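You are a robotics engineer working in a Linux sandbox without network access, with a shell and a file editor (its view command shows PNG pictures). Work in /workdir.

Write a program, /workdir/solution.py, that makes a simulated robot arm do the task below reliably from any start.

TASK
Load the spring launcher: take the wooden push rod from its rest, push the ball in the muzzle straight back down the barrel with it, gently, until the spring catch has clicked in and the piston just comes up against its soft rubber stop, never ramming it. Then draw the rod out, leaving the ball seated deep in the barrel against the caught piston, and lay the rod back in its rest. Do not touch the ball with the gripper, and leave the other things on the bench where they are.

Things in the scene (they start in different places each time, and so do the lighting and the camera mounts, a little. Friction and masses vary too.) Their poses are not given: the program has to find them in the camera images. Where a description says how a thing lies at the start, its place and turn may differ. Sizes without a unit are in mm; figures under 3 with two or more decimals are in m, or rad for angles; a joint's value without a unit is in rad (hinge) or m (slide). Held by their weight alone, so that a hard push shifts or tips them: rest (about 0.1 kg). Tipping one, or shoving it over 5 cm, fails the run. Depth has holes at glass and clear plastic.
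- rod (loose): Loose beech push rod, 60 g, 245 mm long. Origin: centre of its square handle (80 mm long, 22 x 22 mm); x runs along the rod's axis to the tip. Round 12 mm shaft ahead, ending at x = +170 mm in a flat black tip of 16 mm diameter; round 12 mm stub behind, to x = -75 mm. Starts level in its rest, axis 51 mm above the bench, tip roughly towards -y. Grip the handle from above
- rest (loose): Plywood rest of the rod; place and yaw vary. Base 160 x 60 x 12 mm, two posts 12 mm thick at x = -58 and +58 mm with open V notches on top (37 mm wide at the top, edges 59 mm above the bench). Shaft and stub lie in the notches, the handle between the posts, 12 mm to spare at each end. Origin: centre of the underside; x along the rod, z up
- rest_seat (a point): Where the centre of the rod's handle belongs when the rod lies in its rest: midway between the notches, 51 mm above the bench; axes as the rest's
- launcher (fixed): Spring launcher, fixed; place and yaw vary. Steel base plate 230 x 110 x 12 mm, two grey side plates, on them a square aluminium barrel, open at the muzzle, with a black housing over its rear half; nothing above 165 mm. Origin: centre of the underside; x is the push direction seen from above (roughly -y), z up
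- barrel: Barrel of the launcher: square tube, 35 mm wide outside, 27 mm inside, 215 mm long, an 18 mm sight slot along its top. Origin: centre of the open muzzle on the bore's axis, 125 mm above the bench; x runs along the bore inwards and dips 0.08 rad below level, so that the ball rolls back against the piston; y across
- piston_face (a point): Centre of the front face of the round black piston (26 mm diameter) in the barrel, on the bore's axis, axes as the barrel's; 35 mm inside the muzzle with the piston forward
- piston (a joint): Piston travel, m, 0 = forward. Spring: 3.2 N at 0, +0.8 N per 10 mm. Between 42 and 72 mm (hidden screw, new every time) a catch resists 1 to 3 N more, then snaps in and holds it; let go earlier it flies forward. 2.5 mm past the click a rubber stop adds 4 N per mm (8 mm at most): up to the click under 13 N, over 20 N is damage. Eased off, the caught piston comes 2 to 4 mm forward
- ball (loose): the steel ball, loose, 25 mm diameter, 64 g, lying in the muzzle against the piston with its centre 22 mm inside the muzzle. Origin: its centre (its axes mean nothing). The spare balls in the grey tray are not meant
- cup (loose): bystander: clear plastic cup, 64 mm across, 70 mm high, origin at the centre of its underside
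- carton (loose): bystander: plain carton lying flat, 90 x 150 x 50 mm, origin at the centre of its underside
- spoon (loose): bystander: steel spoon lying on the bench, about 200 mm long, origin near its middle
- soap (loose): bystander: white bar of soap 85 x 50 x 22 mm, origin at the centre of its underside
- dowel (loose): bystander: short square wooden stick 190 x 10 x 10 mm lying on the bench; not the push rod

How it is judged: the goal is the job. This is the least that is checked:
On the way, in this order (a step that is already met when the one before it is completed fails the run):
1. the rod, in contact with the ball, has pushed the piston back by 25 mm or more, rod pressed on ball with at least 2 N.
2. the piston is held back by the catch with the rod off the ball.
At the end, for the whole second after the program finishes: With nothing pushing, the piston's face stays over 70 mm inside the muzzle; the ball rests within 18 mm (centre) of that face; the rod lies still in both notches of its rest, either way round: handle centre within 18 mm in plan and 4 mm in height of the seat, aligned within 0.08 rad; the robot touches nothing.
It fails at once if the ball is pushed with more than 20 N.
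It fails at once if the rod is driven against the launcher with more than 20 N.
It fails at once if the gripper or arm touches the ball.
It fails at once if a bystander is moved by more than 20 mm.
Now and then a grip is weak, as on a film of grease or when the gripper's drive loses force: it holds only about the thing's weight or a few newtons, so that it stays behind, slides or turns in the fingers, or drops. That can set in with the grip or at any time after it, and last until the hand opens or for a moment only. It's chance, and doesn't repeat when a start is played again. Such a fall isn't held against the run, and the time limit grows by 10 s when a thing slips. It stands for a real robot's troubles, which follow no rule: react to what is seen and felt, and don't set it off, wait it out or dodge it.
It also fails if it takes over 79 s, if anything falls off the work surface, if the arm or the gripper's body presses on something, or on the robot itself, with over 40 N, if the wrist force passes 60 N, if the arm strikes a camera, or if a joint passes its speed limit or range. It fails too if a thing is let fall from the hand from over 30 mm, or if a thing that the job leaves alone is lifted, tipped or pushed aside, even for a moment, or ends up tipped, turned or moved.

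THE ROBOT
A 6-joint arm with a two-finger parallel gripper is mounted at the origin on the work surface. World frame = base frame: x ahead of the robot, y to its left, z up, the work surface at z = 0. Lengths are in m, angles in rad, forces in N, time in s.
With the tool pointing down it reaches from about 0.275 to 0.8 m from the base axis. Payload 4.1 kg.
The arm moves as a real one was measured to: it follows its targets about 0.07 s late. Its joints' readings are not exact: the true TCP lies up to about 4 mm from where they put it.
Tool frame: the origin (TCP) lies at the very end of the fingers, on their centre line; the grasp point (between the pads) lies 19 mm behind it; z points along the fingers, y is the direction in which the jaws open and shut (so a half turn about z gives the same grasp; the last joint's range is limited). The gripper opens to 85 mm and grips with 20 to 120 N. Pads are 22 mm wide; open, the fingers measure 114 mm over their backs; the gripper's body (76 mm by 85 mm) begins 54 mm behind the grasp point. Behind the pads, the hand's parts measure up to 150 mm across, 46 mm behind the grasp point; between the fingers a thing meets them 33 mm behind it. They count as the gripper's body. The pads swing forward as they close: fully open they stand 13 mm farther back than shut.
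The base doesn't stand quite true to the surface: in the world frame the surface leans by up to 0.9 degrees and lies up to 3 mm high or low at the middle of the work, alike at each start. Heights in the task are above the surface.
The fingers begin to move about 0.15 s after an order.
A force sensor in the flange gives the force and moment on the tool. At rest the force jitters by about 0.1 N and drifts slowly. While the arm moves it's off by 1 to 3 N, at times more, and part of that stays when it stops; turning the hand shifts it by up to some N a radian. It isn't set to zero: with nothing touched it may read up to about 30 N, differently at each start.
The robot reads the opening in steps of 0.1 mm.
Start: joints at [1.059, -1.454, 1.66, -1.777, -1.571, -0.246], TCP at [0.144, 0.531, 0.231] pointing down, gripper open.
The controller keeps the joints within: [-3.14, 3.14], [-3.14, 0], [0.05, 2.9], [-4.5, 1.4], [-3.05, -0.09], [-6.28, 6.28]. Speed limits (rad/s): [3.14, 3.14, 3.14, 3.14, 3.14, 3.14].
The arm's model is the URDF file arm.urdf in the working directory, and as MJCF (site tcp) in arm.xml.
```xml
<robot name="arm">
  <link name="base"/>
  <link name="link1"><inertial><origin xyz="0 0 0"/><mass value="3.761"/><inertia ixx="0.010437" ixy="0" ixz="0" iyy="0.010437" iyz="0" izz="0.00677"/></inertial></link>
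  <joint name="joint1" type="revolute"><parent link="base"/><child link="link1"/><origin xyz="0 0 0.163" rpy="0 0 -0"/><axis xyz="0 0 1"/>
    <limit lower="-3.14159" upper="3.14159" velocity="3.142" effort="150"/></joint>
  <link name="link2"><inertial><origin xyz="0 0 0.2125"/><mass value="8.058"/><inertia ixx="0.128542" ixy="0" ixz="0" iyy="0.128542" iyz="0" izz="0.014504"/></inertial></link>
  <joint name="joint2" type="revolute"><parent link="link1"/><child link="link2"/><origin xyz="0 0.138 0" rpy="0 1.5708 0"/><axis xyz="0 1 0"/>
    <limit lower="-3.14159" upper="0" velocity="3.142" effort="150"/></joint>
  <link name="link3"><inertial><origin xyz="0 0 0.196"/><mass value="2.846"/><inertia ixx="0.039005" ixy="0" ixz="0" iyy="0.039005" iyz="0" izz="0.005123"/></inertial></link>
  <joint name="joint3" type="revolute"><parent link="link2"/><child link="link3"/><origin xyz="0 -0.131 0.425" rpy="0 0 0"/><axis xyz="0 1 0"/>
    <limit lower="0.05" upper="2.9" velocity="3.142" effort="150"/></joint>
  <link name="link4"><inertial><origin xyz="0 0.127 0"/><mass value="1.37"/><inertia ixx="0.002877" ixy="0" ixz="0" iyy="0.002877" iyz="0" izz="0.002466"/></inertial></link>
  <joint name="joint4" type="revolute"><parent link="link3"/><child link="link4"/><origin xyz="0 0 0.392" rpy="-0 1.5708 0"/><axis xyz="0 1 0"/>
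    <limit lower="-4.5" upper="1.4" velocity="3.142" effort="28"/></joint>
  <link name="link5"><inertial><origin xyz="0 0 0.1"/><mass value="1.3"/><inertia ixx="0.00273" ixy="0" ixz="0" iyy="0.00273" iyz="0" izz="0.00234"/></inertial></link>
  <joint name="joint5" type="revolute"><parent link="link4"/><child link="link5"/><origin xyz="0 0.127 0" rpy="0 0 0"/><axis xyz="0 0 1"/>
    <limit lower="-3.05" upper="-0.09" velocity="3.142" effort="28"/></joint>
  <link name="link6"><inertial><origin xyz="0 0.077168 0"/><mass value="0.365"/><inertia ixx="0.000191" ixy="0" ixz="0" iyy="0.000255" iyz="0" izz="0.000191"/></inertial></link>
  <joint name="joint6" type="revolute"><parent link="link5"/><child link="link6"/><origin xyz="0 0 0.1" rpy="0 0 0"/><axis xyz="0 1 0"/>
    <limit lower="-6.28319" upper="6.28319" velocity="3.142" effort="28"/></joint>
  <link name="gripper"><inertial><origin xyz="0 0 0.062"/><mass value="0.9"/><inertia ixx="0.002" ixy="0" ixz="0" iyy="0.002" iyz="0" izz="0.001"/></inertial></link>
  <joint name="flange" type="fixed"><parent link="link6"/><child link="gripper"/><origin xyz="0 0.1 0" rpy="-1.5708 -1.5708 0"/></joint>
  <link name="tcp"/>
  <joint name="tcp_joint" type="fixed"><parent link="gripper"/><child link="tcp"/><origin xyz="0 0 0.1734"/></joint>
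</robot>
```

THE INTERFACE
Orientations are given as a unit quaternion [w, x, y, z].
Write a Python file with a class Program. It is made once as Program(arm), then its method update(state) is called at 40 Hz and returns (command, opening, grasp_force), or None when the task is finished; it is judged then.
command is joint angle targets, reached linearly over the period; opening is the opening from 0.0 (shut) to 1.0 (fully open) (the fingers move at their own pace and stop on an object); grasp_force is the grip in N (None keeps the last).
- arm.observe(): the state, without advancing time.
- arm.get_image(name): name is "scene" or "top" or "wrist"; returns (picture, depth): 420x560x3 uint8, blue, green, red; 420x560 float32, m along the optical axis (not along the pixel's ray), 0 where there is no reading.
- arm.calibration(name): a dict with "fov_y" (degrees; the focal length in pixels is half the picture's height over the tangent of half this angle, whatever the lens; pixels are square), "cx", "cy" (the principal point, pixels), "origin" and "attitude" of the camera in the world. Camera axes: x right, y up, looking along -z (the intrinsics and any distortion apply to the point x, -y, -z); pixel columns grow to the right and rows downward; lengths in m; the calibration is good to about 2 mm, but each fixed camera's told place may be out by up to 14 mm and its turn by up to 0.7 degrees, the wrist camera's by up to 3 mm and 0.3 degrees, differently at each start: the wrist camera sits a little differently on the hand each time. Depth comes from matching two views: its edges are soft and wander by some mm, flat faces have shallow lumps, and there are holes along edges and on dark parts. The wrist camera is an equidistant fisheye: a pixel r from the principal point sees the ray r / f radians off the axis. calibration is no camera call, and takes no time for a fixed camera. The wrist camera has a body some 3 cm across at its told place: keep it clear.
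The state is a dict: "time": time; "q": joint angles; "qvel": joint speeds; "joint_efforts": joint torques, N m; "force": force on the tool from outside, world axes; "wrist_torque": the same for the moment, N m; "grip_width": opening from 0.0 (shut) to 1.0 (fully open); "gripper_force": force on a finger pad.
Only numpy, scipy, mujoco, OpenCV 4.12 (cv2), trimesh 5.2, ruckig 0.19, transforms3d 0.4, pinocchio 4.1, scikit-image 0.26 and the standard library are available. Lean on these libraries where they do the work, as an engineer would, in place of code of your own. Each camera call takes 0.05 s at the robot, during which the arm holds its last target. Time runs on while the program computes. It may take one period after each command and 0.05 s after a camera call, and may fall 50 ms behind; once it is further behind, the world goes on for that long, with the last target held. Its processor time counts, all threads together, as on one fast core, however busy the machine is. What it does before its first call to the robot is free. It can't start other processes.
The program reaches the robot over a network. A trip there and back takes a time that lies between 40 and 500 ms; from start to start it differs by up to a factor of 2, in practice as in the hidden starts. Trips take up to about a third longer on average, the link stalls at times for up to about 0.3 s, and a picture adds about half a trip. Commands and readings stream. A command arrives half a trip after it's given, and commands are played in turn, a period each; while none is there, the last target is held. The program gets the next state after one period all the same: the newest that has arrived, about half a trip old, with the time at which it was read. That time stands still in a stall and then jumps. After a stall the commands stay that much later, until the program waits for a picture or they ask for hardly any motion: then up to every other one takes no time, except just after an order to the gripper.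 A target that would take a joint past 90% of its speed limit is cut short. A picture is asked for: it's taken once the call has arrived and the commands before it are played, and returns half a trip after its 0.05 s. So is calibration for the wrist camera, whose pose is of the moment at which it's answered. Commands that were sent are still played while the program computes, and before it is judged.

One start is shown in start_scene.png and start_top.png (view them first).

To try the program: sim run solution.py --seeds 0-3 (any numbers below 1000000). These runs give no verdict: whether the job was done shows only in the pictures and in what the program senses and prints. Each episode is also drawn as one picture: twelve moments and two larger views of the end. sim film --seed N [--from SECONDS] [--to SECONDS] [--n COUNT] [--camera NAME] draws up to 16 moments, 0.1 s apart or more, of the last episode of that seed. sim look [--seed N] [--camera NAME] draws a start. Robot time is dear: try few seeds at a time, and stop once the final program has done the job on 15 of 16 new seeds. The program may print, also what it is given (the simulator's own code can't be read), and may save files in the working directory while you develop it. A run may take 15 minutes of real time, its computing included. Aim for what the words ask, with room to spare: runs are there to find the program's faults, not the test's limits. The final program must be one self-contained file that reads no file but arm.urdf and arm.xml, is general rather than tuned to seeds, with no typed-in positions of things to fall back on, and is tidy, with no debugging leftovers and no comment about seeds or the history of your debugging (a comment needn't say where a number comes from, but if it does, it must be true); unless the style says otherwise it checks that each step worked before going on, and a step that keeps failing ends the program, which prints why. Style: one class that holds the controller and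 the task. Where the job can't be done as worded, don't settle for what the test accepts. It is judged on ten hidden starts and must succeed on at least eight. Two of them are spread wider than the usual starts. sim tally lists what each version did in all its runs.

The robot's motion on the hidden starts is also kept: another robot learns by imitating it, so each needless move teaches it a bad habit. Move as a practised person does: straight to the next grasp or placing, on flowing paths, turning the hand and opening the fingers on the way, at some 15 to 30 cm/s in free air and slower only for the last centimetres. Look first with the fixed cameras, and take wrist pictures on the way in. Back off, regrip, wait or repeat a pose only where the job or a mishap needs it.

View /workdir/start_scene.png

View /workdir/start_top.png

```bash
cd /workdir; ls -la; cat arm.xml; sim --help; sim run --help; sim look --help; sim film --help; nproc; which sim
```

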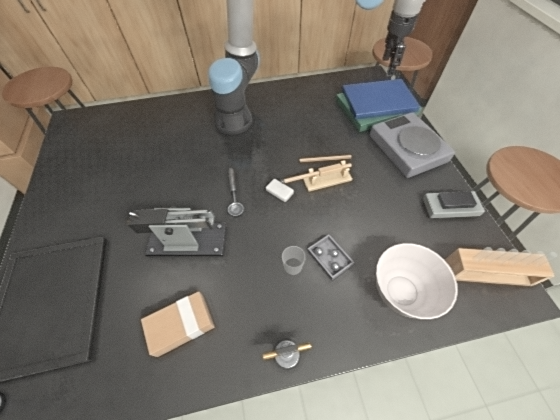

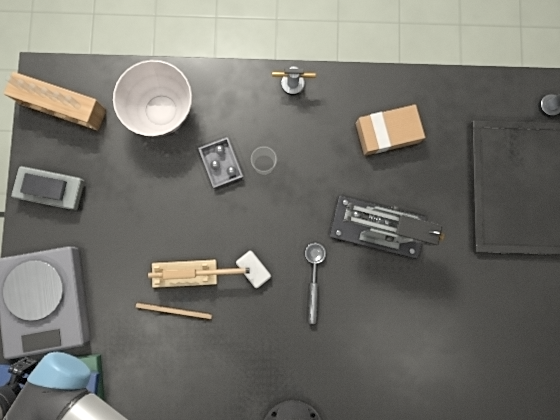

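```text
total 616
drwxr-xr-x  3 agent agent   4096 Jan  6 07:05 .
drwxr-xr-x 23 root  root    4096 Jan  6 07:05 ..
-rw-r--r--  1 agent agent   2853 Jan  1  1970 arm.urdf
-rw-r--r--  1 agent agent   1908 Jan  1  1970 arm.xml
drwxr-xr-x  2 agent agent   4096 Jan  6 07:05 pics
-rw-r--r--  1 agent agent 317365 Jan  1  1970 start_scene.png
-rw-r--r--  1 agent agent 289193 Jan  1  1970 start_top.png
<mujoco model="arm">
  <compiler angle="radian" eulerseq="XYZ"/>
  <worldbody>
    <body name="link1" pos="0 0 0.163" euler="0 0 -0">
      <joint name="joint1" axis="0 0 1" range="-3.14159 3.14159" armature="2.92"/>
      <inertial pos="0 0 0" mass="3.761" fullinertia="0.010437 0.010437 0.00677 0 0 0"/>
      <body name="link2" pos="0 0.138 0" euler="0 1.5708 0">
        <joint name="joint2" axis="0 1 0" range="-3.14159 0" armature="2.92"/>
        <inertial pos="0 0 0.2125" mass="8.058" fullinertia="0.128542 0.128542 0.014504 0 0 0"/>
        <body name="link3" pos="0 -0.131 0.425" euler="0 0 0">
          <joint name="joint3" axis="0 1 0" range="0.05 2.9" armature="2.59"/>
          <inertial pos="0 0 0.196" mass="2.846" fullinertia="0.039005 0.039005 0.005123 0 0 0"/>
          <body name="link4" pos="0 0 0.392" euler="-0 1.5708 0">
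            <joint name="joint4" axis="0 1 0" range="-4.5 1.4" armature="0.302"/>
            <inertial pos="0 0.127 0" mass="1.37" fullinertia="0.002877 0.002877 0.002466 0 0 0"/>
            <body name="link5" pos="0 0.127 0" euler="0 0 0">
              <joint name="joint5" axis="0 0 1" range="-3.05 -0.09" armature="0.297"/>
              <inertial pos="0 0 0.1" mass="1.3" fullinertia="0.00273 0.00273 0.00234 0 0 0"/>
              <body name="link6" pos="0 0 0.1" euler="0 0 0">
                <joint name="joint6" axis="0 1 0" range="-6.28319 6.28319" armature="0.292"/>
                <inertial pos="0 0.077168 0" mass="0.365" fullinertia="0.000191 0.000255 0.000191 0 0 0"/>
                <body name="gripper" pos="0 0.1 0" euler="-1.5708 -1.5708 0">
                  <inertial pos="0 0 0.062" mass="0.9" diaginertia="0.002 0.002 0.001"/>
                  <site name="tcp" pos="0 0 0.1734"/>
                </body>
              </body>
            </body>
          </body>
        </body>
      </body>
    </body>
  </worldbody>
</mujoco>usage: sim [-h] {run,look,film,tally} ...

positional arguments:
  {run,look,film,tally}

options:
  -h, --help            show this help message and exit
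usage: sim run [-h] [--seeds SEEDS] [--film] program

positional arguments:
  program

options:
  -h, --help     show this help message and exit
  --seeds SEEDS
  --film
usage: sim look [-h] [--seed SEED] [--camera CAMERA]

options:
  -h, --help       show this help message and exit
  --seed SEED
  --camera CAMERA
usage: sim film [-h] [--seed SEED] [--from START] [--to STOP] [--n N]
                [--camera CAMERA]

options:
  -h, --help       show this help message and exit
  --seed SEED
  --from START
  --to STOP
  --n N
  --camera CAMERA
4
/bin/sim
```

```bash
cd /workdir; mkdir -p dev data; cat > dev/grab.py <<'E'
import numpy as np, pickle, time, os
class Program:
    def __init__(s, arm):
        s.arm=arm; s.n=0
        d={}
        st=arm.observe(); print(st)
        for c in ['top','scene','wrist']:
            d[c]=(arm.get_image(c),arm.calibration(c)); print(c,d[c][1],arm.observe()['time'])
        d['st']=st
        k=len(os.listdir('/workdir/data'))
        pickle.dump(d,open('/workdir/data/g%d.pkl'%k,'wb'))
        s.q=st['q']
    def update(s,st):
        s.n+=1
        print(st['time'],np.round(st['force'],2))
        if s.n>4: return None
        return s.q,1.0,None
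E
sim run dev/grab.py --seeds 0-1; ls data pics; sim look --seed 2 --camera top; sim tally
```

```text
seed 0: ran (2.03 s)
  peaks (forces smoothed over 0.04 s; joint_speed as a share of its limit): {'wrist_N': 0.02, 'joint_speed': 0.0}
  printed:
    {'time': 0.0, 'q': array([ 1.058892, -1.4535  ,  1.66002 , -1.777296, -1.5708  , -0.246132]), 'qvel': array([ 1.93747827e-03, -7.51414271e-04, -2.28952802e-03, -1.31099465e-03,
           -1.79307423e-03,  2.89081436e-06]), 'joint_efforts': array([ 3.02460367e-01, -2.82364866e+01, -2.26050924e+01, -2.52120652e+00,
            3.83837336e-03,  8.12277542e-03]), 'force': array([  7.9224216 ,  14.67177471, -24.53981031]), 'wrist_torque': array([ 0.37919476, -0.47341855, -0.15962074]), 'gripper_force': 0.0, 'grip_width': 1.0004918032786885}
    top {'fov_y': 46.587493176600844, 'cx': 274.7804383299553, 'cy': 206.22615367929225, 'origin': array([0.40981498, 0.051417  , 1.24147929]), 'attitude': array([-0.70108014, -0.0444775 ,  0.04320373,  0.71038147])} 0.1333
    scene {'fov_y': 73.1952985831706, 'cx': 280.7438840984481, 'cy': 211.48088030663578, 'origin': array([ 0.95032372, -0.01407766,  0.80640128]), 'attitude': array([0.73499796, 0.20774203, 0.16663624, 0.62358128])} 0.3
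    wrist {'fov_y': 60.92214128469022, 'cx': 286.1177872619162, 'cy': 211.81571195643173, 'origin': array([0.17527264, 0.59041403, 0.37329113]), 'attitude': array([ 0.98283059, -0.12828097,  0.01721338, -0.13149798])} 0.55
    0.55 [  7.85  14.42 -24.62]
    0.575 [  7.94  14.65 -24.74]
    0.6 [  7.89  14.47 -24.51]
    0.625 [  7.81  14.61 -24.6 ]
    0.65 [  7.89  14.62 -24.47]
seed 1: ran (2.09 s)
  peaks (forces smoothed over 0.04 s; joint_speed as a share of its limit): {'wrist_N': 0.02, 'joint_speed': 0.0}
  printed:
    {'time': 0.0, 'q': array([ 1.058904, -1.453488,  1.660008, -1.777308, -1.5708  , -0.246096]), 'qvel': array([ 0.00022196,  0.0004579 , -0.00192364, -0.00038177,  0.00298066,
            0.00216747]), 'joint_efforts': array([ 3.06887192e-01, -2.82632556e+01, -2.25949889e+01, -2.51817490e+00,
            2.63964843e-02,  1.89672840e-02]), 'force': array([  2.03150454, -14.38282366,  -6.33860083]), 'wrist_torque': array([-0.15408856,  0.05210663, -0.15269439]), 'gripper_force': 0.0, 'grip_width': 1.0004918032786885}
    top {'fov_y': 46.587493176600844, 'cx': 274.7804383299553, 'cy': 206.22615367929225, 'origin': array([0.38228658, 0.06495408, 1.25599722]), 'attitude': array([-0.69823783, -0.05125413,  0.04334236,  0.712712  ])} 0.1417
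    scene {'fov_y': 73.1952985831706, 'cx': 280.7438840984481, 'cy': 211.48088030663578, 'origin': array([ 0.95698191, -0.03298026,  0.76034973]), 'attitude': array([0.75154359, 0.22305022, 0.16698237, 0.59795295])} 0.325
    wrist {'fov_y': 60.92214128469022, 'cx': 286.1177872619162, 'cy': 211.81571195643173, 'origin': array([0.17527097, 0.59041471, 0.37329515]), 'attitude': array([ 0.98283059, -0.12828107,  0.0172134 , -0.13149788])} 0.6
    0.6 [  2.01 -14.46  -6.26]
    0.625 [  2.2  -14.24  -6.46]
    0.65 [  2.04 -14.3   -6.34]
    0.675 [  1.84 -14.34  -6.41]
    0.7 [  2.03 -14.13  -6.33]
seed 0 drawn, picture: /workdir/pics/film_2_0.png
seed 1 drawn, picture: /workdir/pics/film_2_1.png
2 run
data:
g0.pkl
g1.pkl

pics:
film_2_0.png
film_2_1.png
picture: /workdir/pics/look_1.png
version 1, dev/grab.py: 2 runs, on seeds 0-1; peak wrist force 0 N, highest fall 0 mm, largest shift of a thing to be left alone 0 mm
The program as it stands hasn't run.
```

```bash
cd /workdir; sed -i 's/print(st)$/pass/; s/print(c,d\[c\]\[1\],arm.observe()\[.time.\])/pass/; s/print(st\[.time.\].*/pass/' dev/grab.py; sim run dev/grab.py --seeds 2-9 | grep -c ran; cat > dev/v.py <<'E'
import pickle,cv2,numpy as np
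ims=[]
for k in range(10):
    d=pickle.load(open(f'data/g{k}.pkl','rb'))
    ims.append(d['top'][0][0]); print(d['top'][1]['origin'],d['scene'][1]['origin'])
cv2.imwrite('pics/a.png',np.vstack([np.hstack(ims[i:i+3]) for i in (0,3,6)]))
d=pickle.load(open(f'data/g0.pkl','rb'))
r=[]
for c in ['top','scene','wrist']:
    im,z=d[c][0]
    zz=cv2.applyColorMap(np.clip((z-np.percentile(z[z>0],2))/(np.percentile(z[z>0],80)-np.percentile(z[z>0],2))*255,0,255).astype(np.uint8),cv2.COLORMAP_TURBO); zz[z==0]=0
    r.append(np.vstack([im,zz]))
cv2.imwrite('pics/b.png',np.hstack(r))
E
python3 dev/v.py
```

View /workdir/pics/a.png

View /workdir/pics/b.png

View /workdir/pics/film_2_0.png

```text
8
[0.40981498 0.051417   1.24147929] [ 0.95032372 -0.01407766  0.80640128]
[0.38228658 0.06495408 1.25599722] [ 0.95698191 -0.03298026  0.76034973]
[0.40060323 0.07802918 1.27045545] [ 0.96726199 -0.00139134  0.7844344 ]
[0.41270869 0.06173183 1.26972253] [ 0.96907279 -0.01503228  0.78625272]
[0.39648149 0.07422409 1.24607209] [ 0.96062578 -0.02115947  0.7890094 ]
[0.38498429 0.05069015 1.2558592 ] [0.96573213 0.00760109 0.7927986 ]
[0.42003879 0.05019227 1.25431948] [ 0.95394443 -0.01310631  0.7978405 ]
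[0.41819246 0.06697972 1.25890224] [ 0.98862388 -0.00990585  0.76203663]
[0.40179459 0.06607945 1.26480847] [ 0.95324669 -0.00258746  0.77539184]
[0.37719406 0.0513519  1.24198797] [ 0.94281886 -0.02448663  0.76222592]
```

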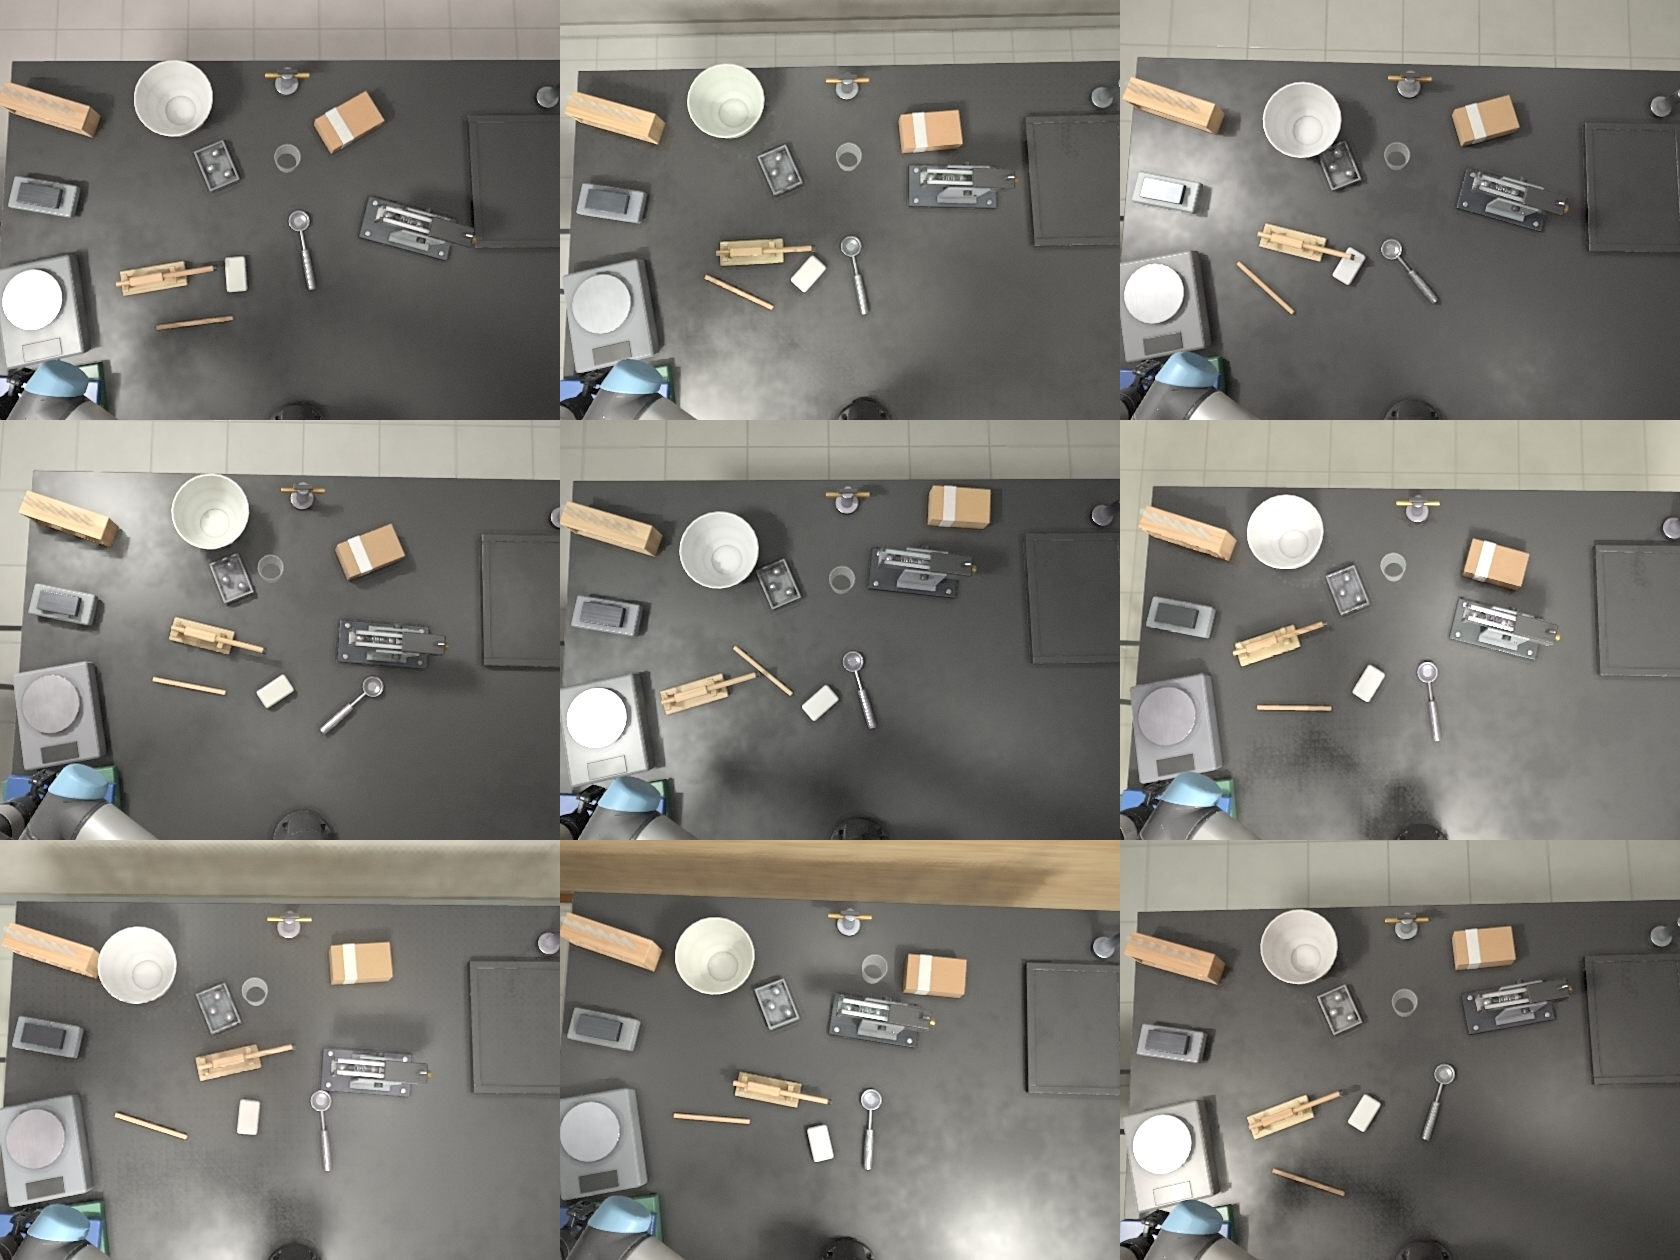

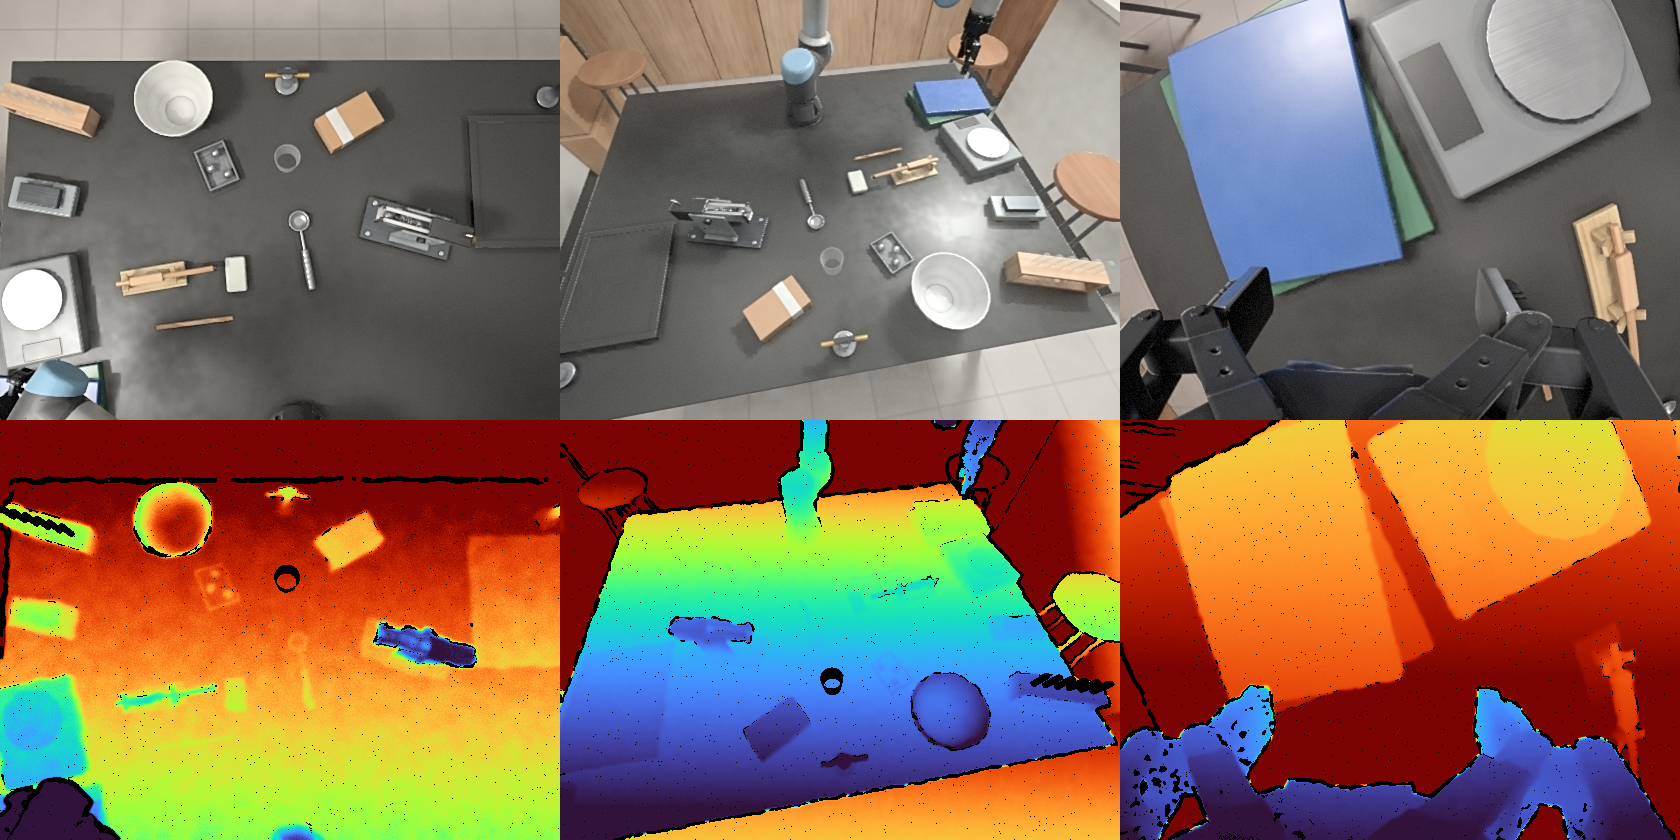

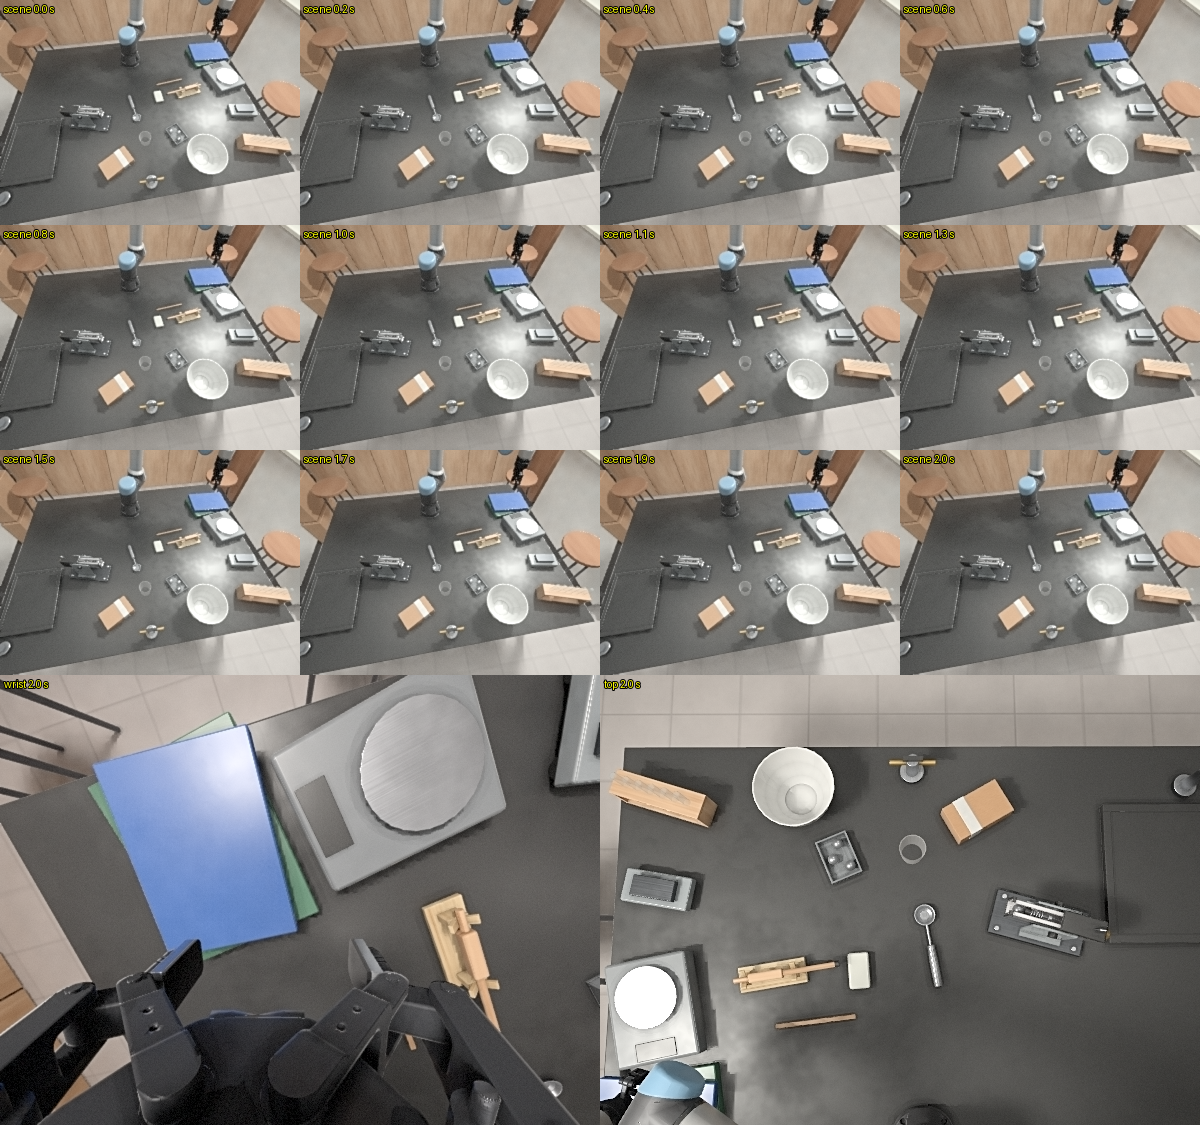

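```bash
cd /workdir; cat > dev/c.py <<'E'
import pickle,cv2,numpy as np,mujoco
from scipy.spatial.transform import Rotation as Rot
np.set_printoptions(precision=4,suppress=True,linewidth=160)
m=mujoco.MjModel.from_xml_path('/workdir/arm.xml');dd=mujoco.MjData(m)
def fk(q):
    dd.qpos[:]=q;mujoco.mj_kinematics(m,dd);T=np.eye(4);T[:3,:3]=dd.site_xmat[0].reshape(3,3);T[:3,3]=dd.site_xpos[0];return T
def camT(c):
    T=np.eye(4);T[:3,:3]=Rot.from_quat(c['attitude'],scalar_first=True).as_matrix()@np.diag([1,-1,-1]);T[:3,3]=c['origin'];return T
def cloud(z,c,fish=False,T=None):
    f=210/np.tan(np.radians(c['fov_y'])/2);v,u=np.mgrid[:420,:560];x=(u-c['cx'])/f;y=(v-c['cy'])/f
    if fish:
        r=np.hypot(x,y);k=np.tan(r)/r;x=x*k;y=y*k
    T=camT(c) if T is None else T
    return np.dstack([x*z,y*z,z])@T[:3,:3].T+T[:3,3]
def plane(P):
    P=P[np.abs(P[:,2])<0.04];A=np.c_[P[:,:2],np.ones(len(P))];w=np.abs(P[:,2]-np.median(P[:,2]))<0.015
    for t in (0.008,0.005,0.004,0.003,0.003):
        c=np.linalg.lstsq(A[w],P[w,2],rcond=None)[0];w=np.abs(A@c-P[:,2])<t
    return c,np.std((A@c-P[:,2])[w])
E
cat > dev/v.py <<'E'
from c import *
r=[]
for k in range(10):
    d=pickle.load(open(f'data/g{k}.pkl','rb'))
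    if k<2: print(fk(d['st']['q']),'\n',np.linalg.inv(fk(d['st']['q']))@camT(d['wrist'][1]))
    o=[]
    for c in ['top','scene','wrist']:
        (im,z),cal=d[c];P=cloud(z,cal,c=='wrist');pl,s=plane(P[z>0]);o+=[pl,round(s,4)]
        if c!='wrist' and k in(0,6):
            h=P[...,2]-P[...,0]*pl[0]-P[...,1]*pl[1]-pl[2]
            zz=cv2.applyColorMap(np.clip((h+0.01)/0.18*255,0,255).astype(np.uint8),cv2.COLORMAP_TURBO); zz[z==0]=0
            r.append(cv2.resize(np.hstack([im[120:330,80:500],zz[120:330,80:500]]),None,fx=2,fy=2,interpolation=cv2.INTER_CUBIC))
    print(*o)
cv2.imwrite('pics/a.png',np.vstack(r))
E
PYTHONPATH=dev python3 dev/v.py
```

View /workdir/pics/a.png

```text
Traceback (most recent call last):
  File "/workdir/dev/v.py", line 1, in <module>
    from c import *
  File "/workdir/dev/c.py", line 1, in <module>
    import pickle,cv2,numpy as np,mujoco
ModuleNotFoundError: No module named 'cv2'
```

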